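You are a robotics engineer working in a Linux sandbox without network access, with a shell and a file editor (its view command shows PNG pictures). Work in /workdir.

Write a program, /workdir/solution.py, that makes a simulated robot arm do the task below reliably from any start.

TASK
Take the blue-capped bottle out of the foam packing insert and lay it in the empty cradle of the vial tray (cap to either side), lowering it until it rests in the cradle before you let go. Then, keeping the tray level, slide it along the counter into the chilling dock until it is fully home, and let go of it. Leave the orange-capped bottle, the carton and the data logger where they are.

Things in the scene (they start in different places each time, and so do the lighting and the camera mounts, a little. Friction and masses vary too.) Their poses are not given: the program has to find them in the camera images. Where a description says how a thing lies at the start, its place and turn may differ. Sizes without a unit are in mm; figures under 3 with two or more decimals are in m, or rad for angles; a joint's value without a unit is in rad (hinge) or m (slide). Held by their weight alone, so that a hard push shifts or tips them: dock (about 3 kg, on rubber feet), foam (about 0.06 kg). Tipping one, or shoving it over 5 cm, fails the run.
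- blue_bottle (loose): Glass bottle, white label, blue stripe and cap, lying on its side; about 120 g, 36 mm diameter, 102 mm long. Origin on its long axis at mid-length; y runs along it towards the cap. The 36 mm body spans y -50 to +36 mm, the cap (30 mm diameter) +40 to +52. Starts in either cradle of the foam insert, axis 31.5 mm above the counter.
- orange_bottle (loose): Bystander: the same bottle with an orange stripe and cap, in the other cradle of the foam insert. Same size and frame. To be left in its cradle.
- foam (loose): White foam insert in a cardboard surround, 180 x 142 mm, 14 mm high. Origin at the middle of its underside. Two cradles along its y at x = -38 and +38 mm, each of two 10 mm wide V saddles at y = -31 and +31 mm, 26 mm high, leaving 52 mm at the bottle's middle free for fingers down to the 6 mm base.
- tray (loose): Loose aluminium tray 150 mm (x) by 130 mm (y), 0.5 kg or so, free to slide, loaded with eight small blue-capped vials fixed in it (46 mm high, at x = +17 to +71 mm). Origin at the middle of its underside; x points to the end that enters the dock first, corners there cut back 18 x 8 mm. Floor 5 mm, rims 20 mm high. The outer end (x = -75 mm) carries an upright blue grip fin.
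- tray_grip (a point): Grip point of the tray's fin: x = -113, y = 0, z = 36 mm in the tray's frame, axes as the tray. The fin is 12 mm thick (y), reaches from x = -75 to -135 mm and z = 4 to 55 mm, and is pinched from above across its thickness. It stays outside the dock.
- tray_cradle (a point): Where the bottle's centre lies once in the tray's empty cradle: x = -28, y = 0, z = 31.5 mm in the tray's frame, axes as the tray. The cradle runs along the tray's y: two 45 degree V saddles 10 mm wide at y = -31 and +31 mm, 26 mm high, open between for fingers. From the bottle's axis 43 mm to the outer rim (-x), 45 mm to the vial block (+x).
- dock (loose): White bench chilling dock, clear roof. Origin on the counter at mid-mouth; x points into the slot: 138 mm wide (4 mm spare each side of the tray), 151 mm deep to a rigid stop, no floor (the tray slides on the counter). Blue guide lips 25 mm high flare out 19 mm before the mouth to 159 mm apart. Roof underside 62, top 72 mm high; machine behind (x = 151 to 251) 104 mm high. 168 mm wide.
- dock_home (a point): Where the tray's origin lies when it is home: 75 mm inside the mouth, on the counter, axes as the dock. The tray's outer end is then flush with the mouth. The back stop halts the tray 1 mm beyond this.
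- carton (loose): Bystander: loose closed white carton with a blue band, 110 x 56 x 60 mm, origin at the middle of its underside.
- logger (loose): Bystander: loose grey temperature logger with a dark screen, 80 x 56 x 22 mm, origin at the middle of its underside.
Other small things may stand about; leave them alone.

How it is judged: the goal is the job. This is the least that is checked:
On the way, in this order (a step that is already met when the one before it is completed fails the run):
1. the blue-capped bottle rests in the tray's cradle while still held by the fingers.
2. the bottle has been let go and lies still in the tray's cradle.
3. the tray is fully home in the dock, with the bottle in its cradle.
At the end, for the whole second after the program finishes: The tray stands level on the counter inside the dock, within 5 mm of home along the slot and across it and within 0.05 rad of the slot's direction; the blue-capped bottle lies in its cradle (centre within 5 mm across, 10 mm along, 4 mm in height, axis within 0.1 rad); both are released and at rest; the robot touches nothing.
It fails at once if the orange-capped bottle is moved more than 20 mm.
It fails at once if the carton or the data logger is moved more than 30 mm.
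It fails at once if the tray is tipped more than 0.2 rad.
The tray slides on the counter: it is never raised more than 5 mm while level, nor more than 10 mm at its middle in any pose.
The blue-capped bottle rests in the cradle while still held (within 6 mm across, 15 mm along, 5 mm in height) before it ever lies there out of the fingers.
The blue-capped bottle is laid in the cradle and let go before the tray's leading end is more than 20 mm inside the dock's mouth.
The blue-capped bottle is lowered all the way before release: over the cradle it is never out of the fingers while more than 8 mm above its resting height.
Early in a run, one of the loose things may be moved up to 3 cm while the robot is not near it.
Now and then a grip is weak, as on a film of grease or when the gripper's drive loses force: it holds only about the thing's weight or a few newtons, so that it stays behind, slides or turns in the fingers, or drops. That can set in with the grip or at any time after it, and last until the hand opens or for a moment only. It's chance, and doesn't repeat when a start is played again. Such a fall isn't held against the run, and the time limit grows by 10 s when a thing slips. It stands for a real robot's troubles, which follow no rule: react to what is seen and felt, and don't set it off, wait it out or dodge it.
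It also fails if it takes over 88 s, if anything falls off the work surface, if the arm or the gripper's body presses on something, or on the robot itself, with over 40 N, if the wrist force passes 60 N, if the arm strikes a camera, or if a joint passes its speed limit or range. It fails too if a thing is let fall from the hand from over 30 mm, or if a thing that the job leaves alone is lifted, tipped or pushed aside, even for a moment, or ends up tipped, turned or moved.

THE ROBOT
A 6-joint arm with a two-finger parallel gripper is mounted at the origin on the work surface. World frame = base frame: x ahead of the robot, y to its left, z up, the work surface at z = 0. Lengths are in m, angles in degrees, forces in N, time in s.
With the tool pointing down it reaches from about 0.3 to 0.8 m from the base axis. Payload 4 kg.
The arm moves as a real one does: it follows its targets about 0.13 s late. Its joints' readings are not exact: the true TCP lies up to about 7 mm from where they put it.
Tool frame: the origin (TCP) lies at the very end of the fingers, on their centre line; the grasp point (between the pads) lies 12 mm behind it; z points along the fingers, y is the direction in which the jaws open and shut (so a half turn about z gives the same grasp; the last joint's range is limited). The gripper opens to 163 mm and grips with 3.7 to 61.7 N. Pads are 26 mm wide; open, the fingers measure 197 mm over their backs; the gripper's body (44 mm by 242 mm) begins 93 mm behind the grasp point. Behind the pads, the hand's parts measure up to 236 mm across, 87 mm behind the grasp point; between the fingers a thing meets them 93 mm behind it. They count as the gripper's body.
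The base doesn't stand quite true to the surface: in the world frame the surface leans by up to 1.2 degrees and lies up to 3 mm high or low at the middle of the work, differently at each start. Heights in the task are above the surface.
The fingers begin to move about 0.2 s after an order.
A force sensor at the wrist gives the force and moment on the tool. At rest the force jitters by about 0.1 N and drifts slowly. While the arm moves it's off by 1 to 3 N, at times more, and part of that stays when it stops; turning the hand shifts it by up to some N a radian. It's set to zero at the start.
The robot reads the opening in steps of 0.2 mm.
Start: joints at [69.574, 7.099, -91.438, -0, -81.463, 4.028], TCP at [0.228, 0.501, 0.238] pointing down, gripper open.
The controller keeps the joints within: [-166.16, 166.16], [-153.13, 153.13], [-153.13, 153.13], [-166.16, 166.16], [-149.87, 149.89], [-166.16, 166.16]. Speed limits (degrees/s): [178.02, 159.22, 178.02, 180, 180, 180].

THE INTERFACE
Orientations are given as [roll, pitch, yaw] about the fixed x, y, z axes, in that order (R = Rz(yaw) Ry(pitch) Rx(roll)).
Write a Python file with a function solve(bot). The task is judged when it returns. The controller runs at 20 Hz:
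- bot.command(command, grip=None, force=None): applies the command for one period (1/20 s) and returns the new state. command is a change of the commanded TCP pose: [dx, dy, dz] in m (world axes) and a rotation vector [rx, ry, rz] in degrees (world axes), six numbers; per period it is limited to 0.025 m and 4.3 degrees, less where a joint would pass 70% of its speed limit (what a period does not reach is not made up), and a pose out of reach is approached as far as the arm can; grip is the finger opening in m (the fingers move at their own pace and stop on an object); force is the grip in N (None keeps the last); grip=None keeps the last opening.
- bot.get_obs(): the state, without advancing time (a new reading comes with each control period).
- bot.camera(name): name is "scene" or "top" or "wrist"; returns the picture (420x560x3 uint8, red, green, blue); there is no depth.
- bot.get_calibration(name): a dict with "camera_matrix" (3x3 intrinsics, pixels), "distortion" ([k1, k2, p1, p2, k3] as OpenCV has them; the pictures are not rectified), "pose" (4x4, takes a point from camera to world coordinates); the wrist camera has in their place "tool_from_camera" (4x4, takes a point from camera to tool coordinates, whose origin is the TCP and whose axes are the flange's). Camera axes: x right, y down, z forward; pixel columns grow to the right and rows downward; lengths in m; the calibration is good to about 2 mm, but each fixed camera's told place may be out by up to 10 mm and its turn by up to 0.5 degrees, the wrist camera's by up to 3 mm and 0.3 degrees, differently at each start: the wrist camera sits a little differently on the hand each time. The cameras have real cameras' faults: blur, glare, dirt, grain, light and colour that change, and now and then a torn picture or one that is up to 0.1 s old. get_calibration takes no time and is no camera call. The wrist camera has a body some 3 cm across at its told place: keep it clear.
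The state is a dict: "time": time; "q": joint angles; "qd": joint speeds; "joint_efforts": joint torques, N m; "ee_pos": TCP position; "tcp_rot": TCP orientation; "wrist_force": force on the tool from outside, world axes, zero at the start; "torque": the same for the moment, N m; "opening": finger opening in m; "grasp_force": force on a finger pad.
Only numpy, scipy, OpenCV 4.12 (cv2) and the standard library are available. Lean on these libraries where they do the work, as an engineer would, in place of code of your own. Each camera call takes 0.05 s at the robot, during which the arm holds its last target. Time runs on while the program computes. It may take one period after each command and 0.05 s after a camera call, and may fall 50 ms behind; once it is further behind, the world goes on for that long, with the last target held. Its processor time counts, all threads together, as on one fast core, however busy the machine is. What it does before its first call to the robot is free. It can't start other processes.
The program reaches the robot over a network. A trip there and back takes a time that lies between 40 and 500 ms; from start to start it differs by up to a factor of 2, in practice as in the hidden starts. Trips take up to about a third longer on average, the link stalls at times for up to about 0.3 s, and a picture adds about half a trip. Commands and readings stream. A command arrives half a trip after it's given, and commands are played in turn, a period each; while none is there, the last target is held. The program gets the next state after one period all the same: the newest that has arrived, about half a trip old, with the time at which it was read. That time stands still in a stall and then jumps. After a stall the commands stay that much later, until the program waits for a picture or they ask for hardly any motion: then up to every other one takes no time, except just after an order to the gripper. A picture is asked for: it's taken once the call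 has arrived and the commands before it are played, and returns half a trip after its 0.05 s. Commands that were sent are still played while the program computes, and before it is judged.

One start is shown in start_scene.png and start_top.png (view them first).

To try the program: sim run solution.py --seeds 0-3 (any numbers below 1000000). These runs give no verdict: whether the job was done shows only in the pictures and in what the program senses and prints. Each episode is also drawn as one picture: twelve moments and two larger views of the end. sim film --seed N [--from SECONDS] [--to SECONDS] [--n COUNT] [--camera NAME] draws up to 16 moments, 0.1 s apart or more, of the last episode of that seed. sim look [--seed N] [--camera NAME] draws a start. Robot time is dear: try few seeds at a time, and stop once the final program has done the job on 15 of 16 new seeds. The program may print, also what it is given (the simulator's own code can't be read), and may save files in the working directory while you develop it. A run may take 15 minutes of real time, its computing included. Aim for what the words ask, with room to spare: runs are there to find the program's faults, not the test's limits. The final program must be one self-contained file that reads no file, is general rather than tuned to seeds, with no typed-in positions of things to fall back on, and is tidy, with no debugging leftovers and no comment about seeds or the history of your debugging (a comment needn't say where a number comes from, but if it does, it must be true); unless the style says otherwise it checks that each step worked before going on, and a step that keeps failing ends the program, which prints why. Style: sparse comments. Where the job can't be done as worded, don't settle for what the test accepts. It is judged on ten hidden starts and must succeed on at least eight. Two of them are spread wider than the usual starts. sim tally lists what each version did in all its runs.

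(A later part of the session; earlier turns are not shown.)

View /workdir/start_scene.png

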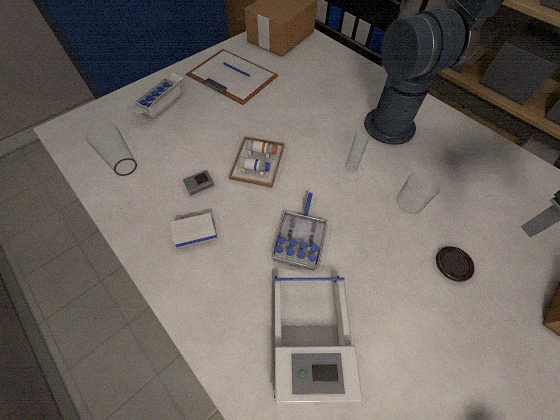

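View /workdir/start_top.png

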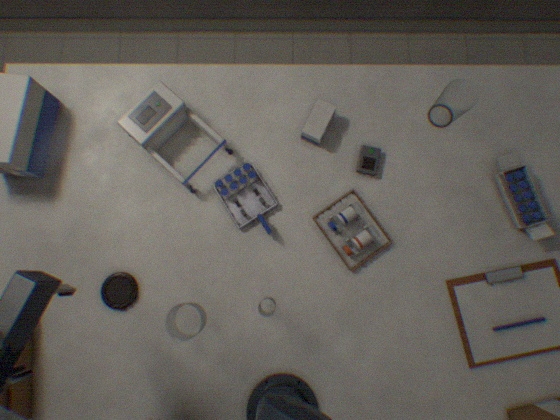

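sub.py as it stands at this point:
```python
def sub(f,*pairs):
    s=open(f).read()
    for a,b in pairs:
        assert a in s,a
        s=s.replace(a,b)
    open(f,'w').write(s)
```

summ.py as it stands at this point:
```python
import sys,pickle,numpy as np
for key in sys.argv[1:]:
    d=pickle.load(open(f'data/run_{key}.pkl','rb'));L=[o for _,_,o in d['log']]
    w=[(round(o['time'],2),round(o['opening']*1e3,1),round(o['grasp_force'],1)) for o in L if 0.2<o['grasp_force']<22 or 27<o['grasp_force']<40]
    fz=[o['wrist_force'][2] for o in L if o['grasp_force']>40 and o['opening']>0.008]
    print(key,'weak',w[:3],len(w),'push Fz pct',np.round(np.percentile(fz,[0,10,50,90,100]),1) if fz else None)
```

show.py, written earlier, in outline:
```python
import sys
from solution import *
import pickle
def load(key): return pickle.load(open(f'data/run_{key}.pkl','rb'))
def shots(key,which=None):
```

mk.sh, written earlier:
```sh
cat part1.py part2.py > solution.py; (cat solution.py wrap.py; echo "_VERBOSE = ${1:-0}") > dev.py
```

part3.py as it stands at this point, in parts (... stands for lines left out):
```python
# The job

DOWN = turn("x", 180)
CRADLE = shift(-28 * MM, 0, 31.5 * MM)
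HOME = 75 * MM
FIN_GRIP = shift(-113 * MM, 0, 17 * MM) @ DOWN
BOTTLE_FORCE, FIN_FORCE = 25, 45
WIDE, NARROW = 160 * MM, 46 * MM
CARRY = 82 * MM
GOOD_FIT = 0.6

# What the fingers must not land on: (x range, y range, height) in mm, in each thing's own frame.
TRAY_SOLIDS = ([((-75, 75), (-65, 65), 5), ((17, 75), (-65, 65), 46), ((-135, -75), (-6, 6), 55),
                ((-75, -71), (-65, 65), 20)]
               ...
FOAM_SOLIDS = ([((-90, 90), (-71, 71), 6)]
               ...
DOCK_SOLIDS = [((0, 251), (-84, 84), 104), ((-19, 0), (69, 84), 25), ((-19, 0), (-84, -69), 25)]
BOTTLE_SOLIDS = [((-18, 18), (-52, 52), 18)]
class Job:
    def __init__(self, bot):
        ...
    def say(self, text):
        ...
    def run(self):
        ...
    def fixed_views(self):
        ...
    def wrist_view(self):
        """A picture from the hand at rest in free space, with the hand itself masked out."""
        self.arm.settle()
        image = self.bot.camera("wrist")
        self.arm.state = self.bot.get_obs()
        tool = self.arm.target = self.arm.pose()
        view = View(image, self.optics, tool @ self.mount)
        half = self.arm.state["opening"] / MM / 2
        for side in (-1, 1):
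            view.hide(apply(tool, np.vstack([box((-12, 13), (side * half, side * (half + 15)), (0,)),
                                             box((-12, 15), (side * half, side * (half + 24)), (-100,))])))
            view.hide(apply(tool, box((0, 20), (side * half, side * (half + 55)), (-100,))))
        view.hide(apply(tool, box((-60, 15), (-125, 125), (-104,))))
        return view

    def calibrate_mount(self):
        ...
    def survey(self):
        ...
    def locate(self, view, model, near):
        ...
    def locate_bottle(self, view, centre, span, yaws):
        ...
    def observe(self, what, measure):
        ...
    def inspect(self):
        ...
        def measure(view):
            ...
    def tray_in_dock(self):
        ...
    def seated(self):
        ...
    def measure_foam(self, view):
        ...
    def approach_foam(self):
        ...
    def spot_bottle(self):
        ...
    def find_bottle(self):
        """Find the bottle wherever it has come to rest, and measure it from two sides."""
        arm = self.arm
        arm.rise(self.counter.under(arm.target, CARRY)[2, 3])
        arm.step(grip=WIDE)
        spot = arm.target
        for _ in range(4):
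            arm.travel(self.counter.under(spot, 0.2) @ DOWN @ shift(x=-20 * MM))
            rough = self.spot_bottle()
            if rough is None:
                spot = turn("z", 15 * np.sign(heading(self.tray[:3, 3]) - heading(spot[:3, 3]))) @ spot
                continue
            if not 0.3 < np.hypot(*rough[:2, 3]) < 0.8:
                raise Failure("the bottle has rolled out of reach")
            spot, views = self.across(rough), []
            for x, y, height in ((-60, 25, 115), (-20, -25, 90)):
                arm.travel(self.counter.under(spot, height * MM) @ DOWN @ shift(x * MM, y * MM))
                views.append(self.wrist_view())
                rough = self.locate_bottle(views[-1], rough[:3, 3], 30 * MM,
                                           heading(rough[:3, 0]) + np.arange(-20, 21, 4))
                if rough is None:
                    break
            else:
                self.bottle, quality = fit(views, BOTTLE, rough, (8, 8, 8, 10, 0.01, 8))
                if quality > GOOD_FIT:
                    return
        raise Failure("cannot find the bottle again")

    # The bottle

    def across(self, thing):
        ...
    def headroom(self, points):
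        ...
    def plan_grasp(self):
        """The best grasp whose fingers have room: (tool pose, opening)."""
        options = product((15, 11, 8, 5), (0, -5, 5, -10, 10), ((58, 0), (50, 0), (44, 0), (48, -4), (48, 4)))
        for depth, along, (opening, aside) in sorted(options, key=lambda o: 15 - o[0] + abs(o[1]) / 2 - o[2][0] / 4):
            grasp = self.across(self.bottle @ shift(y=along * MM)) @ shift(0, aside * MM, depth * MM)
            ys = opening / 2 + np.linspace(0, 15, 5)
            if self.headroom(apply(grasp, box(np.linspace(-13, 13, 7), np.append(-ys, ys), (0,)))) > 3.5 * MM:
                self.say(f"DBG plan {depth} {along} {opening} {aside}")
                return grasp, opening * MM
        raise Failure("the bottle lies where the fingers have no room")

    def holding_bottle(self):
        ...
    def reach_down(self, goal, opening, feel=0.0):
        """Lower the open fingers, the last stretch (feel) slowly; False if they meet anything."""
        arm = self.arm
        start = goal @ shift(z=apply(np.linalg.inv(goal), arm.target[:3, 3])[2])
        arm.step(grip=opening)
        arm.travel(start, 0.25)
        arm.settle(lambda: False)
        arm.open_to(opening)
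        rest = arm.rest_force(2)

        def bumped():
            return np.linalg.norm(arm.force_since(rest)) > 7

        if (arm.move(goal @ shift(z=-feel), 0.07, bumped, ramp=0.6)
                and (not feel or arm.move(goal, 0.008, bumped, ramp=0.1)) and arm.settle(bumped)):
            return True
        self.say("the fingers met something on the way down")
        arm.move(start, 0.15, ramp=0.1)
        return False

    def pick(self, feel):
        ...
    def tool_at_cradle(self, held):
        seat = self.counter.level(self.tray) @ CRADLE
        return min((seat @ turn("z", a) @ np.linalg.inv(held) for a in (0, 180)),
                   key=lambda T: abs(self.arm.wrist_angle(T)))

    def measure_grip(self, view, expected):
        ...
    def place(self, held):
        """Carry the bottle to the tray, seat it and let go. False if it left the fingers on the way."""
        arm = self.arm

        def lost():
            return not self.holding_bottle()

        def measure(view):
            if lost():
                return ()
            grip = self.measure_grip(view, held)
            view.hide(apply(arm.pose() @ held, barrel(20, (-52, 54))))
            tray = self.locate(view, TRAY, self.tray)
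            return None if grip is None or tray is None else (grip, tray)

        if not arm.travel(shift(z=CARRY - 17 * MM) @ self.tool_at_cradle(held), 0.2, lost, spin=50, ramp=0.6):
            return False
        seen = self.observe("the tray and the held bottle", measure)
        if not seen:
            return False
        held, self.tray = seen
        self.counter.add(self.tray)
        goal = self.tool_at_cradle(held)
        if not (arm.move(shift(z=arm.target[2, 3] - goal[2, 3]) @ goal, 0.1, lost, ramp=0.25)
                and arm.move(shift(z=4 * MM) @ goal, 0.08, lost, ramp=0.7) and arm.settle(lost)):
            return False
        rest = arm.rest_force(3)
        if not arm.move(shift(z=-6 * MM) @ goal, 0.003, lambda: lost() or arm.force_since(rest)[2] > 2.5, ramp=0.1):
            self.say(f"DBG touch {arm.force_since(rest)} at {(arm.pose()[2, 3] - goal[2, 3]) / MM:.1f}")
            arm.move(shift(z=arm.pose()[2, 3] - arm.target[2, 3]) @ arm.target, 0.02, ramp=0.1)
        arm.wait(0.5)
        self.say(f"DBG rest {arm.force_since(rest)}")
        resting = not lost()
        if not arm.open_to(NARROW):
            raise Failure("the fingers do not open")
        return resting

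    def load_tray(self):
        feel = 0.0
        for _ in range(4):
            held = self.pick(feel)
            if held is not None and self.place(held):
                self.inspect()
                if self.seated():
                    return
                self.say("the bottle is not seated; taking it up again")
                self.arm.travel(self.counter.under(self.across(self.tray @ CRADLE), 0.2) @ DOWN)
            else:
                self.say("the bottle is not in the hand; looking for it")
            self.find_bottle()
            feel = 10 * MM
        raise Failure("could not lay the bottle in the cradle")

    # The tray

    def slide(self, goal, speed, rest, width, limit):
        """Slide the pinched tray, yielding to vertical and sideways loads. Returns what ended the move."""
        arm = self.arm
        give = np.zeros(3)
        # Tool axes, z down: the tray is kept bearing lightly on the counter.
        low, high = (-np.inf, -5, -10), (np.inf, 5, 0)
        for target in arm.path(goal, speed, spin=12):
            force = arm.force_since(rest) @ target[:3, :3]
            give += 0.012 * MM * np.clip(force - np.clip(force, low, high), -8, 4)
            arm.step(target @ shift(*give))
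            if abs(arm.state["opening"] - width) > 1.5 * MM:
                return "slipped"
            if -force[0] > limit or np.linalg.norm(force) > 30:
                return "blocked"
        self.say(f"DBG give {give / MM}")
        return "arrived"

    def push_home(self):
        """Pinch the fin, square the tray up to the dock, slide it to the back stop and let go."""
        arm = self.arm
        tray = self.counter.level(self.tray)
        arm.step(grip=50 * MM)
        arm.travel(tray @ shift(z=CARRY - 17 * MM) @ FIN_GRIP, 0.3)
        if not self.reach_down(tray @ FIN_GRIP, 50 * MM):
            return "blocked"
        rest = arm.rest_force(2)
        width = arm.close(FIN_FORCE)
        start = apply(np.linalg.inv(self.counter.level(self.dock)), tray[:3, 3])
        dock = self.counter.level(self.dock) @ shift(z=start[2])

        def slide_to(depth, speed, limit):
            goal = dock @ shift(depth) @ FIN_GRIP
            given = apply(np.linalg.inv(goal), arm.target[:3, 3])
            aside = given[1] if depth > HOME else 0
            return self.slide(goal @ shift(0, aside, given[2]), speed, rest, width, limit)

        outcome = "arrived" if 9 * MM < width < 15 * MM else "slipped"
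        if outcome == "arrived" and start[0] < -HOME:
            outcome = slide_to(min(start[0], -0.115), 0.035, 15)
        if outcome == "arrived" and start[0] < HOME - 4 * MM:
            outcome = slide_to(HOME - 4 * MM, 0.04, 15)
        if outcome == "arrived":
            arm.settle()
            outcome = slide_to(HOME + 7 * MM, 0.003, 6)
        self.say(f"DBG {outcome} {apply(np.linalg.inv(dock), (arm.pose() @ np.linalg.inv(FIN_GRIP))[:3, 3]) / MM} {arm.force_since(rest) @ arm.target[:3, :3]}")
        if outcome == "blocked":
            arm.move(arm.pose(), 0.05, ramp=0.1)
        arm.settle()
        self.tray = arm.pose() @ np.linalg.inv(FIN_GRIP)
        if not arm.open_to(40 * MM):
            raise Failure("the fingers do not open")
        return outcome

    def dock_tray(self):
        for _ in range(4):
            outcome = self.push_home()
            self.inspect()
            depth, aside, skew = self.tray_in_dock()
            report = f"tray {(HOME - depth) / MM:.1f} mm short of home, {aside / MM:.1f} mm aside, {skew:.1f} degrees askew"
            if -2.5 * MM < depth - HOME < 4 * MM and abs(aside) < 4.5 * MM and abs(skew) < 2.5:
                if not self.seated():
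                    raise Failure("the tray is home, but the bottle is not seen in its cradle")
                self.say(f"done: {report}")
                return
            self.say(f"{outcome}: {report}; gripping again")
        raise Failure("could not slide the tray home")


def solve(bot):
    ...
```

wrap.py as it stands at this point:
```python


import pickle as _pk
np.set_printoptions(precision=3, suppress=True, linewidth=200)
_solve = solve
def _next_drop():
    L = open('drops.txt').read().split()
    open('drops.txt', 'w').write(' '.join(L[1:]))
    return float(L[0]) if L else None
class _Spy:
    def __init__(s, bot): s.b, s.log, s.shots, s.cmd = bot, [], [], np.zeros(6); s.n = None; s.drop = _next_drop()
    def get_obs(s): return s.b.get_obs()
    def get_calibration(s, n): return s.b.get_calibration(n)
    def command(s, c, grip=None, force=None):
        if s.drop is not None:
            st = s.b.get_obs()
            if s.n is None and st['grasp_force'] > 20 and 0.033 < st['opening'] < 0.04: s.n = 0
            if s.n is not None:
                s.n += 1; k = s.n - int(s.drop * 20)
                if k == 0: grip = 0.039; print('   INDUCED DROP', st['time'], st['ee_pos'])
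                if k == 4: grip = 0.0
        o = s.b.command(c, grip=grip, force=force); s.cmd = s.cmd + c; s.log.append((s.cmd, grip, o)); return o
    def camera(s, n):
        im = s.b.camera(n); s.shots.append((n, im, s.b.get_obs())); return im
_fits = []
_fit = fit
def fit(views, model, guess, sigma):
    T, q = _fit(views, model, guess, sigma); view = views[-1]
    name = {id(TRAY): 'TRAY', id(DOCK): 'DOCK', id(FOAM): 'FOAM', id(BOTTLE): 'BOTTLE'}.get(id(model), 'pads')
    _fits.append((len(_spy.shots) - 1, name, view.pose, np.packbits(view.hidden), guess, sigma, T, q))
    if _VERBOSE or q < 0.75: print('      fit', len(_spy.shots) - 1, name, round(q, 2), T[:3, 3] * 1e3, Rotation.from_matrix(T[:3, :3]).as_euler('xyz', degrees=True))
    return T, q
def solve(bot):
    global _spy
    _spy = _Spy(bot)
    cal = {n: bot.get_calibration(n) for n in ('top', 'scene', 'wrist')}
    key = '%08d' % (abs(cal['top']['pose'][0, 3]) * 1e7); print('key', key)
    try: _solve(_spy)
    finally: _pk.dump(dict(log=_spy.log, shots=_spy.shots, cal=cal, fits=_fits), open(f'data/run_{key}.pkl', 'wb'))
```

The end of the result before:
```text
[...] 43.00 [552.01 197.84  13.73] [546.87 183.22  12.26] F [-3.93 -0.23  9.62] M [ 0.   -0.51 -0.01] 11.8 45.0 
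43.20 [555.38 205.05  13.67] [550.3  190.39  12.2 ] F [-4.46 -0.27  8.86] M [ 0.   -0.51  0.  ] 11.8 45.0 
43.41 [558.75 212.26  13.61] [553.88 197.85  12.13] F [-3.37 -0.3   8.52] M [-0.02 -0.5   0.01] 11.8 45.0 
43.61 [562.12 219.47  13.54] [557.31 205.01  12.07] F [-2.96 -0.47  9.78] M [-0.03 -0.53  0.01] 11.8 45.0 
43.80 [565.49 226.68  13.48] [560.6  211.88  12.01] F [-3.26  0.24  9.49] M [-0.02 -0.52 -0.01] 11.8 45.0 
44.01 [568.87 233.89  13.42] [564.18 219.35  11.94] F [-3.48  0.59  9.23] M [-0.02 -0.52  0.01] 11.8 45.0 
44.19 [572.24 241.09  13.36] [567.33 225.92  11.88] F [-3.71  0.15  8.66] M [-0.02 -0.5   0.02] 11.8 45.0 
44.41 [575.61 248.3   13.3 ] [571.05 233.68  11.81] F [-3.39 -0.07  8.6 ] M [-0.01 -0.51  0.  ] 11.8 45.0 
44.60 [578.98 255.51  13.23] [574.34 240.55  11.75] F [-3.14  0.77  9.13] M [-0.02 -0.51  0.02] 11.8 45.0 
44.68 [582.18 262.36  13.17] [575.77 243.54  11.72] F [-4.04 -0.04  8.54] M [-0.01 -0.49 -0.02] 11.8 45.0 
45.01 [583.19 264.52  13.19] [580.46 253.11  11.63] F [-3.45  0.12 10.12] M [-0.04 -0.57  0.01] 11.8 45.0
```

```bash
cd /workdir; python3 - <<'E'
from sub import sub
s=open('part3.py').read()
i=s.index('    def slide(');j=s.index('    def dock_tray')
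s=s[:i]+'''    def slide(self, goal, speed, rest, width, limit, steer):
        """Slide the pinched tray, keeping it bearing lightly on the counter. Returns what ended the move."""
        arm = self.arm
        give = np.zeros(3)
        for target in arm.path(goal, speed, spin=12):
            along, aside, down = arm.force_since(rest) @ target[:3, :3]
            give[2] += 0.012 * MM * np.clip(down - np.clip(down, -6, 0), -8, 4)
            if abs(aside) > 5:
                give[1] += 0.05 * MM * np.sign(aside)
            elif steer:
                # Under load the joints' friction drags the hand off its line.
                give[1] -= 0.05 * apply(np.linalg.inv(target), arm.state["ee_pos"])[1]
            arm.step(target @ shift(*give))
            if abs(arm.state["opening"] - width) > 1.5 * MM:
                return "slipped"
            if -along > limit or abs(aside) > 15 or abs(down) > 38:
                return "blocked"
        self.say(f"DBG give {give / MM}")
        return "arrived"

    def push_home(self, force):
        """Pinch the fin, square the tray up to the dock, slide it to the back stop and let go."""
        arm = self.arm
        tray = self.counter.level(self.tray)
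        arm.step(grip=50 * MM)
        arm.travel(tray @ shift(z=CARRY - 17 * MM) @ FIN_GRIP, 0.3)
        if not self.reach_down(tray @ FIN_GRIP, 50 * MM):
            return "blocked"
        rest = arm.rest_force(2)
        width = arm.close(force)
        dock = self.counter.level(self.dock)
        start = apply(np.linalg.inv(dock), tray[:3, 3])[0]
        legs = [(min(start, -115 * MM), 0.035, 14, False)] if start < -HOME else []
        if start < HOME - 6 * MM:
            legs.append((HOME - 4 * MM, 0.04, 14, True))
        legs.append((HOME + 10 * MM, 0.004, 7, True))
        outcome = "arrived" if 9 * MM < width < 15 * MM else "slipped"
        for depth, speed, limit, steer in legs:
            if outcome == "arrived":
                goal = dock @ shift(depth) @ FIN_GRIP
                _, aside, down = apply(np.linalg.inv(goal), arm.target[:3, 3])
                outcome = self.slide(goal @ shift(0, aside * (depth > HOME), down), speed, rest, width, limit, steer)
        self.say(f"DBG {outcome} {apply(np.linalg.inv(dock), (arm.pose() @ np.linalg.inv(FIN_GRIP))[:3, 3]) / MM} {arm.force_since(rest) @ arm.target[:3, :3]}")
        if outcome == "blocked":
            arm.move(arm.pose(), 0.05, ramp=0.1)
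        if not arm.open_to(40 * MM):
            raise Failure("the fingers do not open")
        self.tray = arm.pose() @ np.linalg.inv(FIN_GRIP)
        return outcome

'''+s[j:]
open('part3.py','w').write(s)
sub('part3.py',("BOTTLE_FORCE, FIN_FORCE = 25, 45","BOTTLE_FORCE, FIN_FORCES = 25, (20, 30, 30, 40)"),
("""        for _ in range(4):
            outcome = self.push_home()""","""        for force in FIN_FORCES:
            outcome = self.push_home(force)"""),
("(0, -5, 5, -10, 10), ((58","(0, -5, 5, -10, 10, -14, 14, -18, 18, -22, 22),\n                          ((58"),
("            ys = opening / 2 + np.linspace(0, 15, 5)\n            if self.headroom(apply(grasp, box(np.linspace(-13, 13, 7), np.append(-ys, ys), (0,)))) > 3.5 * MM:",
 "            swept = np.append(np.linspace(-opening / 2 - 15, -18 - aside, 8), np.linspace(18 - aside, opening / 2 + 15, 8))\n            if self.headroom(apply(grasp, box(np.linspace(-13, 13, 7), swept, (0,)))) > 3.5 * MM:"),
("""        return min((seat @ turn("z", a) @ np.linalg.inv(held) for a in (0, 180)),
                   key=lambda T: abs(self.arm.wrist_angle(T)))
""","""        tool = min((seat @ turn("z", a) @ np.linalg.inv(held) for a in (0, 180)),
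                   key=lambda T: abs(self.arm.wrist_angle(T)))
        # The fingers must come down between the saddles, even if the bottle is held off-centre.
        along = apply(np.linalg.inv(seat), tool[:3, 3])[1]
        return frame(seat[:3, 1] * (np.clip(along, -9 * MM, 9 * MM) - along)) @ tool
"""),
("shift(z=4 * MM) @ goal, 0.08","shift(z=7 * MM) @ goal, 0.08"),("shift(z=-6 * MM) @ goal, 0.003","shift(z=-5 * MM) @ goal, 0.004"),
("""                if quality > GOOD_FIT:
                    return
        raise""","""                if quality > GOOD_FIT:
                    lying = self.counter.under(self.bottle, 18 * MM)
                    if self.headroom(apply(lying, box((-18, 0, 18), range(-50, 51, 10), (0,)))) > 17 * MM:
                        self.bottle = lying
                    return
        raise"""),
("        arm.settle(lambda: False)\n","        arm.settle()\n"))
sub('wrap.py',("""            if s.n is None and st['grasp_force'] > 20 and 0.033 < st['opening'] < 0.04: s.n = 0""",
"""            if s.n is None and st['grasp_force'] > 20 and 0.033 < st['opening'] < 0.04:
                if s.drop > 0: s.n = 0
                elif np.hypot(*((_job.tray @ CRADLE)[:2, 3] - _job.arm.target[:2, 3])) < -s.drop: s.n = -1; s.drop = 0"""),
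("def solve(bot):","""_init = Job.__init__
def _i(self, bot):
    global _job
    _job = self; _init(self, bot)
Job.__init__ = _i
def solve(bot):"""))
E
cat > drop.sh <<'E'
sh mk.sh 0; for p in "$@"; do set -- $p; echo $2 > drops.txt; sim run dev.py --seeds $1; done > out.txt; grep -v -e '^1 run' -e printed: out.txt; python3 summ.py $(awk '/key/{print $2}' out.txt)
E
sh drop.sh "11 1.9" "15 -0.10" "16 -0.06" "17 -0.025"
```

```text
seed 11: ran (52.87 s, 1.18 s of it while the program computed)
  peaks (forces smoothed over 0.04 s; joint_speed as a share of its limit): {'wrist_N': 16.89, 'joint_speed': 0.37}
    key 03254704
      2.6 s  DBG tray in dock [-132.381   25.787  -12.019] plane [-0.001 -0.001 -0.008]
      7.2 s  DBG plan 15 0 58 0
       INDUCED DROP 12.0667 [ 0.478 -0.369  0.078]
     12.7 s  the bottle is not in the hand; looking for it
     13.9 s  DBG spot 1.00 [ 0.47  -0.348  0.02 ]
     16.3 s  DBG plan 15 -10 58 0
     26.3 s  DBG grip 0.88 [-0.191 -0.209  0.134] [ 0.502  0.338 -0.012]
     29.4 s  DBG touch [0.415 0.416 2.95 ] at 4.2
     30.1 s  DBG rest [-1.142  0.961  9.396]
     34.4 s  DBG tray in dock [-132.576   25.968  -12.056] plane [-0.003 -0.008 -0.006]
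     34.4 s  DBG seat [ 0.076  1.948 -0.331] [-0.013  0.999 -0.031]
     40.5 s  DBG give [ 0.     0.    -1.615]
     45.9 s  DBG give [ 0.    -2.705 -0.648]
     47.9 s  DBG blocked [75.746  3.944  1.011] [-7.818 -1.967  0.59 ]
     51.3 s  DBG tray in dock [76.121  3.462  0.334] plane [-0.004 -0.008 -0.006]
     51.3 s  DBG seat [ 0.589  2.275 -1.17 ] [-0.003  1.    -0.022]
     51.3 s  done: tray -1.1 mm short of home, 3.5 mm aside, 0.3 degrees askew
seed 11 drawn, picture: /workdir/pics/film_34_11.png
seed 15: ran (54.89 s, 1.33 s of it while the program computed)
  peaks (forces smoothed over 0.04 s; joint_speed as a share of its limit): {'wrist_N': 19.54, 'joint_speed': 0.46}
    key 03353402
      3.0 s  DBG tray in dock [-123.392  -21.216   -4.795] plane [-0.001  0.003 -0.003]
      7.8 s  DBG plan 15 0 58 0
       INDUCED DROP 14.2667 [ 0.485 -0.067  0.077]
     14.9 s  the bottle is not in the hand; looking for it
     16.2 s  DBG spot 0.96 [ 0.47  -0.035  0.021]
     19.8 s  DBG plan 15 -5 58 0
     29.6 s  DBG grip 0.92 [0.265 1.09  1.877] [ 0.593  0.526 -0.041]
     32.3 s  DBG touch [-0.477 -0.159  3.765] at 6.3
     33.0 s  DBG rest [-1.408 -0.738  8.474]
     37.3 s  DBG tray in dock [-123.563  -21.282   -5.205] plane [-0.     0.01  -0.005]
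     37.3 s  DBG seat [-0.215  0.275 -0.353] [-0.001 -1.    -0.003]
     42.5 s  DBG give [ 0.     0.    -0.817]
     47.7 s  DBG give [ 0.     1.374 -1.719]
     49.9 s  DBG blocked [75.641 -1.205  0.107] [-9.295  0.044 -9.24 ]
     53.3 s  DBG tray in dock [76.296 -0.982  0.002] plane [-0.002  0.011 -0.005]
     53.3 s  DBG seat [0.529 0.402 1.589] [-0.008 -1.    -0.02 ]
     53.3 s  done: tray -1.3 mm short of home, -1.0 mm aside, 0.0 degrees askew
seed 15 drawn, picture: /workdir/pics/film_35_15.png
seed 16: ran (54.15 s, 1.07 s of it while the program computed)
  peaks (forces smoothed over 0.04 s; joint_speed as a share of its limit): {'wrist_N': 17.51, 'joint_speed': 0.35}
    key 03416366
      2.8 s  DBG tray in dock [-123.024  -28.846   11.416] plane [-0.001 -0.002 -0.001]
      7.2 s  DBG plan 15 0 58 0
       INDUCED DROP 14.9167 [0.505 0.081 0.082]
     16.1 s  the bottle is not in the hand; looking for it
     17.4 s  DBG spot 1.00 [0.484 0.194 0.024]
     20.4 s  DBG plan 15 0 50 0
     27.7 s  DBG grip 0.95 [-0.348 -0.351  0.136] [0.195 0.41  0.049]
     30.9 s  DBG touch [-0.304  0.027  2.557] at 4.8
     31.6 s  DBG rest [-1.581  0.267  7.867]
     35.6 s  DBG tray in dock [-123.737  -29.042   11.316] plane [-0.005 -0.009  0.003]
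     35.6 s  DBG seat [0.45  1.267 0.833] [-0.006  0.999 -0.033]
     42.1 s  DBG give [ 0.     0.1   -1.379]
     47.3 s  DBG give [ 0.    -0.183  1.463]
     49.1 s  DBG blocked [75.106  0.183  0.648] [-7.808  1.429 -3.427]
     52.7 s  DBG tray in dock [75.986 -0.289  0.189] plane [-0.006 -0.01   0.003]
     52.7 s  DBG seat [ 0.194  1.983 -1.001] [ 0.001  1.    -0.026]
     52.7 s  done: tray -1.0 mm short of home, -0.3 mm aside, 0.2 degrees askew
seed 16 drawn, picture: /workdir/pics/film_36_16.png
seed 17: ran (50.5 s, 1.38 s of it while the program computed)
  peaks (forces smoothed over 0.04 s; joint_speed as a share of its limit): {'wrist_N': 19.77, 'joint_speed': 0.36}
    key 03604880
      3.2 s  DBG tray in dock [-130.564   -6.679    3.594] plane [ 0.001  0.003 -0.001]
      7.6 s  DBG plan 15 0 58 0
       INDUCED DROP 14.2833 [ 0.572 -0.022  0.082]
     15.1 s  the bottle is not in the hand; looking for it
     16.2 s  DBG spot 1.00 [0.607 0.018 0.023]
     18.5 s  DBG plan 15 0 50 0
     25.6 s  DBG grip 0.92 [-0.442 -0.664 -0.989] [-0.063 -0.096 -0.162]
     28.1 s  DBG touch [0.275 1.515 3.982] at 6.7
     28.8 s  DBG rest [-0.785  2.356  7.937]
     32.8 s  DBG tray in dock [-131.267   -6.751    3.553] plane [ 0.     0.013 -0.002]
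     32.8 s  DBG seat [-0.865  3.178 -2.266] [-0.001  1.     0.003]
     37.9 s  DBG give [ 0.     0.1   -0.738]
     43.3 s  DBG give [ 0.     1.279 -1.791]
     45.5 s  DBG blocked [75.668 -1.128 -0.186] [-7.136  0.778 -6.172]
     49.0 s  DBG tray in dock [76.321 -2.245 -0.006] plane [-0.     0.013 -0.002]
     49.0 s  DBG seat [ 0.175  3.111 -1.756] [-0.002  1.     0.003]
     49.0 s  done: tray -1.3 mm short of home, -2.2 mm aside, -0.0 degrees askew
seed 17 drawn, picture: /workdir/pics/film_37_17.png
03254704 weak [(20.89, 36.7, 2.9), (30.43, 35.8, 6.6), (38.61, 11.9, 20.0)] 198 push Fz pct None
03353402 weak [(41.52, 11.9, 19.9), (41.58, 11.9, 20.0), (41.63, 11.9, 20.0)] 179 push Fz pct None
03416366 weak [(10.72, 35.7, 14.0), (10.78, 35.8, 2.9), (10.82, 35.8, 2.0)] 211 push Fz pct None
03604880 weak [(10.78, 35.7, 14.0), (10.82, 35.8, 3.6), (10.88, 35.8, 2.9)] 194 push Fz pct None
```

```bash
cd /workdir; python3 show.py 03416366 10.3 15.2 5;echo; python3 show.py 03604880 10.5 14.6 6; python3 - <<'E'
from show import *
for key in ('03254704','03353402','03604880'):
    d=load(key);D=[f for f in d['fits'] if f[1]=='DOCK'][-2][6];I=np.linalg.inv(D);p0=d['log'][0][2]['ee_pos']
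    print(key)
    for c,g,o in [x for x in d['log'] if 0.01<x[2]['opening']<0.013 and x[2]['grasp_force']>5][::9]:
        R=Rotation.from_euler('xyz',o['tcp_rot'],degrees=True).as_matrix()
        print(round(o['time'],1),apply(I,c[:3]+p0)*1e3,apply(I,o['ee_pos'])*1e3,round(heading(I[:3,:3]@R[:,0]),2),o['wrist_force']@D[:3,:3],o['torque']@D[:3,:3],round(o['opening']*1e3,1))
out=[]
for key in ('03353402','03416366','03604880'):
    d=load(key);out.append(np.hstack([d['shots'][i][1] for i in (6,7,8)]))
cv2.imwrite('v.png',np.vstack(out)[...,::-1])
E
```

View /workdir/v.png

```text
10.32 [ 568.92 -338.86   19.2 ] [ 569.07 -338.87   19.36] F [-0.48 -0.13  0.22] M [ 0.   -0.03  0.  ] 57.9 0.0 
10.57 [ 568.92 -338.86   19.2 ] [ 569.08 -338.88   19.36] F [-0.49  0.23  0.5 ] M [ 0.06 -0.1  -0.  ] 35.7 25.0 
10.82 [ 568.92 -338.86   19.2 ] [ 569.09 -338.88   19.37] F [-0.53  0.38  0.42] M [ 0.1  -0.06  0.01] 35.8 2.0 
11.07 [ 568.92 -338.86   20.08] [ 569.07 -338.86   19.28] F [-0.28  0.68  0.46] M [ 0.17 -0.03  0.01] 35.8 1.9 
11.32 [ 568.92 -338.86   28.08] [ 569.05 -338.85   19.25] F [-0.36  0.99  0.36] M [ 0.23 -0.02  0.02] 35.8 1.9 
11.57 [ 568.92 -338.86   45.31] [ 566.49 -337.66   24.87] F [-0.15  0.22 -1.14] M [ 0.01 -0.04  0.01] 35.7 25.0 
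11.82 [ 568.92 -338.86   70.38] [ 568.31 -338.64   44.82] F [-0.14  0.37 -0.77] M [ 0.   -0.01  0.01] 35.7 25.0 
12.07 [ 568.92 -338.86   84.22] [ 569.01 -339.07   71.11] F [-1.82 -0.07 -0.8 ] M [-0.01 -0.04  0.01] 35.7 25.0 
12.32 [ 568.68 -337.29   84.64] [ 569.32 -339.27   84.6 ] F [-0.3  -0.29 -0.36] M [ 0.01 -0.03 -0.  ] 35.7 25.0 
12.57 [ 564.96 -312.91   84.42] [ 568.81 -338.91   85.46] F [ 0.39 -0.25 -0.73] M [-0.01  0.04  0.01] 35.7 25.0 
12.82 [ 557.77 -265.72   83.99] [ 563.92 -316.82   84.63] F [-1.14 -0.51 -1.59] M [ 0.   -0.1   0.01] 35.7 25.0 
13.06 [ 550.34 -216.96   83.55] [ 560.01 -281.5    84.3 ] F [-0.26 -0.83 -2.19] M [ 0.01 -0.02  0.02] 35.7 25.0 
13.32 [ 542.91 -168.2    83.1 ] [ 552.28 -230.87   84.62] F [-0.62 -1.11 -2.11] M [ 0.01 -0.04 -0.  ] 35.7 25.0 
13.57 [ 535.48 -119.44   82.66] [ 544.8  -182.23   84.07] F [1.77 0.2  0.67] M [-0.01 -0.06 -0.01] 35.7 25.0 
13.82 [528.05 -70.68  82.21] [ 537.15 -132.     83.64] F [ 0.35  0.56 -0.47] M [-0.01 -0.04 -0.  ] 35.7 25.0 
14.07 [520.62 -21.92  81.77] [529.75 -83.4   83.21] F [-0.26 -0.26 -0.44] M [-0.02 -0.02 -0.01] 35.7 25.0 
14.32 [513.19  26.84  81.32] [522.39 -34.82  82.78] F [-0.15 -0.16 -0.96] M [ 0.   -0.01 -0.  ] 35.7 25.0 
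14.57 [505.76  75.6   80.88] [515.29  12.22  82.36] F [-0.3  -1.08 -1.69] M [-0.01 -0.02  0.  ] 35.7 25.0 
14.82 [498.33 124.36  80.43] [507.67  62.63  81.9 ] F [-0.71  0.8  -1.88] M [ 0.01 -0.02  0.01] 35.7 25.0 
15.07 [491.13 171.56  80.  ] [499.11 111.    81.55] F [-0.37 -0.51  0.38] M [-0.02 -0.04 -0.02] 35.7 25.0 

10.53 [ 414.71 -295.6    10.39] [ 414.87 -295.72   10.6 ] F [0.17 0.03 0.61] M [-0.02 -0.01 -0.02] 41.3 0.0 
10.82 [ 414.71 -295.6    10.39] [ 414.9 -295.7   10.6] F [0.25 0.23 0.67] M [ 0.01 -0.   -0.02] 35.8 3.6 
11.12 [ 414.71 -295.6    11.28] [ 414.84 -295.66   10.33] F [0.21 1.66 0.7 ] M [ 0.26 -0.01 -0.01] 35.8 2.8 
11.43 [ 414.71 -295.6    22.1 ] [ 413.82 -295.02   11.26] F [ 1.09  0.99 -0.47] M [ 0.2   0.02 -0.02] 35.8 2.8 
11.72 [ 414.71 -295.6    46.26] [ 412.99 -294.41   27.84] F [ 0.62 -0.37 -1.15] M [-0.02 -0.05 -0.02] 35.7 25.0 
12.03 [ 414.71 -295.6    73.29] [ 414.79 -295.35   57.59] F [ 1.1  -0.27  0.04] M [ 0.01 -0.02 -0.01] 35.7 25.0 
12.32 [ 414.96 -295.16   76.47] [ 415.38 -295.62   76.26] F [ 0.19  0.58 -0.53] M [-0.01 -0.02 -0.  ] 35.7 25.0 
12.62 [ 427.91 -272.75   76.8 ] [ 417.31 -291.79   76.36] F [ 0.68 -1.25 -0.81] M [-0.05  0.04 -0.02] 35.7 25.0 
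12.93 [ 456.88 -222.59   77.54] [ 438.81 -255.77   78.17] F [-0.09 -0.62  0.11] M [-0.04 -0.    0.  ] 35.7 25.0 
13.23 [ 486.64 -171.06   78.3 ] [ 466.82 -202.03   78.5 ] F [ 1.1  -0.03 -0.16] M [-0.03 -0.05 -0.01] 35.7 25.0 
13.53 [ 516.41 -119.52   79.06] [ 496.39 -152.38   79.48] F [0.65 0.17 0.69] M [-0.01 -0.02 -0.01] 35.7 25.0 
13.82 [546.17 -67.99  79.83] [ 526.24 -100.94   80.28] F [-1.15 -0.72 -1.57] M [ 0.   -0.02 -0.02] 35.7 25.0 
14.12 [575.9  -16.53  80.59] [555.91 -49.38  81.09] F [ 1.06 -0.29 -1.57] M [-0.02 -0.03  0.02] 35.7 25.0 
14.43 [596.41  18.98  81.11] [585.86   1.25  81.51] F [-0.22  0.3  -0.43] M [ 0.03 -0.04 -0.02] 35.7 25.0 
03254704
38.6 [-243.02   49.72   17.61] [-242.83   49.57   17.82] -12.05 [-0.22  0.16  1.03] [-0.08  0.01 -0.  ] 11.9
39.0 [-243.19   46.24   17.67] [-242.84   49.51   17.8 ] -12.04 [-0.68  1.44  7.66] [0.23 0.04 0.03] 11.9
39.4 [-243.96   30.91   18.41] [-244.5    41.17   17.1 ] -9.77 [ 0.22  3.87 14.77] [ 0.59 -0.13  0.11] 11.9
40.0 [-244.74   15.53   19.03] [-245.22   26.68   17.24] -6.27 [-0.09  2.82  9.93] [ 0.37 -0.01  0.09] 11.9
40.4 [-245.46    1.12   19.21] [-246.41   11.41   17.36] -2.53 [0.08 2.56 6.91] [0.29 0.09 0.07] 11.9
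40.9 [-239.52   -0.83   19.26] [-246.9     0.94   17.39] -0.1 [-0.26  2.26  7.09] [0.29 0.09 0.07] 11.9
41.3 [-221.56   -0.61   19.37] [-236.88   -2.32   17.46] -0.26 [-2.99  0.26  8.16] [-0.14  0.6  -0.01] 11.9
41.8 [-203.6     0.39   19.48] [-219.01   -1.83   17.5 ] -0.25 [-2.99 -0.58  7.49] [-0.16  0.57 -0.01] 11.9
42.2 [-185.64    1.05   19.48] [-201.11   -1.06   17.52] -0.24 [-2.44 -0.2   6.47] [-0.16  0.58 -0.05] 11.9
42.6 [-167.67    1.44   19.48] [-183.14   -0.69   17.53] -0.24 [-2.97 -0.26  6.38] [-0.14  0.58 -0.01] 11.9
43.1 [-149.71    1.71   19.53] [-164.85   -0.52   17.54] -0.23 [-2.37  0.03  6.33] [-0.16  0.59 -0.03] 11.9
43.6 [-131.75    1.92   19.53] [-146.9    -0.43   17.55] -0.23 [-2.98 -0.18  6.35] [-0.17  0.59 -0.01] 11.9
44.0 [-113.78    2.1    19.53] [-128.93   -0.4    17.56] -0.23 [-2.65  0.05  6.28] [-0.15  0.59 -0.02] 11.9
44.5 [-95.82   2.28  19.55] [-110.95   -0.4    17.56] -0.22 [-2.6  -0.15  7.18] [-0.13  0.58 -0.02] 11.9
44.9 [-77.86   2.46  19.59] [-93.    -0.38  17.58] -0.22 [-2.59 -0.65  6.04] [-0.13  0.59 -0.  ] 11.9
45.4 [-59.9    2.62  19.6 ] [-75.35  -0.37  17.58] -0.22 [-2.48 -0.03  7.09] [-0.12  0.58 -0.02] 11.9
45.8 [-43.08   2.79  19.62] [-57.38  -0.37  17.6 ] -0.21 [-2.93 -0.1   6.45] [-0.13  0.58 -0.03] 11.9
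46.3 [-41.34   3.77  19.69] [-44.84  -0.21  17.57] -0.22 [-1.73 -1.56  6.47] [-0.42  0.42 -0.06] 11.9
46.7 [-39.57   4.62  19.61] [-42.27   3.18  18.04] 0.0 [-0.29 -0.37 -3.82] [-0.13  0.33 -0.04] 11.9
47.1 [-37.79   4.02  19.17] [-38.76   4.26  19.21] 0.03 [-0.42  0.29 -3.63] [-0.09  0.33 -0.  ] 11.9
47.6 [-36.02   3.41  18.78] [-37.18   3.89  18.85] 0.02 [-3.16  0.94 -1.91] [-0.01  0.62 -0.02] 11.9
48.0 [-37.13   4.02  18.31] [-37.19   3.88  18.1 ] 0.02 [-10.37   2.53   0.4 ] [0.28 1.74 0.  ] 11.9
03353402
41.5 [-235.99  -10.82   17.33] [-235.76  -10.92   17.54] -5.21 [-0.44  1.18  1.11] [ 0.21  0.1  -0.31] 11.9
42.0 [-236.1    -8.33   17.39] [-235.72  -10.94   17.52] -5.16 [-1.52 -0.92  7.32] [ 0.05  0.33 -0.08] 11.9
42.4 [-236.45    0.16   18.08] [-235.35   -3.68   17.49] -1.41 [-0.13 -3.28 12.19] [-0.53 -0.19 -0.19] 11.9
42.9 [-226.53    0.56   18.59] [-234.72    0.56   17.5 ] 0.01 [-4.15 -2.66 15.81] [-0.35  0.68 -0.1 ] 11.9
43.3 [-208.66    0.04   19.43] [-220.22    1.3    17.59] 0.06 [-5.36 -0.04 13.19] [0.13 0.71 0.01] 11.9
43.8 [-190.79   -0.51   19.74] [-202.76    1.1    17.61] 0.07 [-2.91  0.72  6.64] [0.11 0.39 0.02] 11.9
44.2 [-172.92   -0.9    19.74] [-184.94    0.61   17.6 ] 0.07 [-2.52  0.06  6.07] [0.09 0.38 0.02] 11.9
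44.7 [-155.06   -1.1    19.73] [-167.06    0.27   17.6 ] 0.06 [-2.63 -0.53  6.41] [0.08 0.39 0.02] 11.9
45.1 [-137.19   -1.18   19.73] [-149.19    0.11   17.6 ] 0.06 [-2.8  -0.27  5.87] [0.05 0.4  0.01] 11.9
45.6 [-119.32   -1.21   19.73] [-131.31    0.03   17.6 ] 0.05 [-2.3   0.11  6.09] [0.05 0.41 0.01] 11.9
46.0 [-101.45   -1.21   19.74] [-113.43   -0.     17.59] 0.05 [-2.19 -0.06  6.1 ] [0.03 0.4  0.  ] 11.9
46.5 [-83.58  -1.21  19.74] [-95.88  -0.01  17.58] 0.05 [-1.95  0.63  6.33] [0.03 0.42 0.01] 11.9
46.9 [-65.72  -1.2   19.73] [-77.98  -0.02  17.58] 0.04 [-2.76  0.21  6.45] [0.01 0.41 0.02] 11.9
47.4 [-47.85  -1.19  19.77] [-59.76  -0.01  17.57] 0.04 [-2.6  -0.69  6.95] [0.02 0.43 0.01] 11.9
47.8 [-41.78  -1.38  19.82] [-44.1   -0.1   17.56] 0.06 [-3.12  0.3   7.89] [-0.02  0.47  0.  ] 11.9
48.3 [-40.09  -1.92  19.87] [-42.81  -0.44  17.56] 0.06 [-2.32  0.48  5.55] [0.11 0.32 0.09] 11.9
48.7 [-38.29  -2.27  19.87] [-40.94  -0.82  17.56] 0.06 [-2.82  0.37  5.73] [0.07 0.36 0.06] 11.9
49.2 [-36.49  -2.46  19.87] [-39.14  -1.1   17.56] 0.05 [-2.46  0.05  5.26] [0.04 0.38 0.05] 11.9
49.6 [-34.69  -2.54  19.87] [-37.35  -1.25  17.56] 0.05 [-2.95 -0.05  5.68] [0.02 0.38 0.01] 11.9
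50.1 [-36.73  -1.28  17.72] [-37.27  -1.27  17.54] -0.01 [-11.98  -1.88  11.47] [-0.45  2.04  0.05] 11.9
03604880
37.0 [-244.09  -13.81   16.82] [-243.98  -13.96   17.02] 3.55 [-0.23  0.45  2.14] [0.18 0.14 0.04] 11.9
37.5 [-244.14  -10.32   16.82] [-243.97  -13.94   17.  ] 3.55 [-1.64 -1.85  8.49] [-0.25  0.4   0.03] 11.9
37.9 [-244.3    -0.17   17.55] [-243.61   -3.69   17.01] 0.61 [ 0.28 -3.85 11.52] [-0.63 -0.06 -0.17] 11.9
38.4 [-232.41    0.44   18.17] [-240.89    0.47   17.03] -0.01 [-4.49 -1.05 15.37] [-0.11  0.98 -0.04] 11.9
38.8 [-214.56   -0.1    18.81] [-223.69    1.26   17.09] 0.04 [-3.75 -0.04 10.53] [0.11 0.82 0.02] 11.9
39.3 [-196.71   -0.63   19.11] [-205.98    0.94   17.11] 0.04 [-2.63 -0.75  7.2 ] [0.06 0.65 0.02] 11.9
39.7 [-178.86   -0.99   19.19] [-190.31    0.44   17.12] 0.08 [-3.52  0.07  8.72] [0.08 0.67 0.02] 11.9
40.2 [-161.02   -1.25   19.23] [-175.65    0.37   17.12] 0.04 [-2.6   0.38  6.21] [0.09 0.62 0.01] 11.9
40.6 [-143.17   -1.37   19.25] [-157.81    0.13   17.13] 0.03 [-3.42 -0.24  7.29] [0.05 0.64 0.01] 11.9
41.1 [-125.32   -1.41   19.28] [-139.97    0.02   17.13] 0.03 [-2.72  0.57  6.75] [0.05 0.64 0.01] 11.9
41.5 [-107.48   -1.41   19.31] [-122.12   -0.02   17.13] 0.02 [-2.89  0.29  7.34] [ 0.03  0.64 -0.  ] 11.9
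42.0 [-89.63  -1.4   19.34] [-104.6    -0.02   17.14] 0.02 [-3.34  0.56  5.84] [0.02 0.64 0.02] 11.9
42.4 [-71.78  -1.39  19.35] [-86.07  -0.02  17.14] 0.02 [-2.31 -0.21  6.72] [0.   0.66 0.01] 11.9
42.9 [-53.94  -1.38  19.36] [-68.53  -0.02  17.13] 0.01 [-2.85  0.34  6.55] [0.02 0.69 0.  ] 11.9
43.3 [-42.04  -1.37  19.39] [-50.67  -0.01  17.13] 0.01 [-3.43 -0.62  6.51] [-0.    0.68 -0.02] 11.9
43.8 [-40.85  -1.9   19.46] [-43.2   -0.16  17.13] 0.03 [-3.3   0.61  6.25] [0.11 0.63 0.04] 11.9
44.2 [-39.08  -2.32  19.46] [-41.46  -0.6   17.13] 0.03 [-3.12  0.4   6.46] [0.13 0.63 0.07] 11.9
44.7 [-37.3   -2.55  19.46] [-39.69  -0.95  17.12] 0.03 [-2.74  0.54  6.03] [0.09 0.66 0.05] 11.9
45.1 [-35.53  -2.65  19.46] [-37.91  -1.15  17.12] 0.02 [-3.01  0.17  6.12] [0.05 0.66 0.02] 11.9
45.6 [-35.74  -1.97  18.35] [-37.02  -1.16  16.91] -0.02 [-6.94 -0.92  6.54] [-0.21  1.44  0.05] 11.9
```

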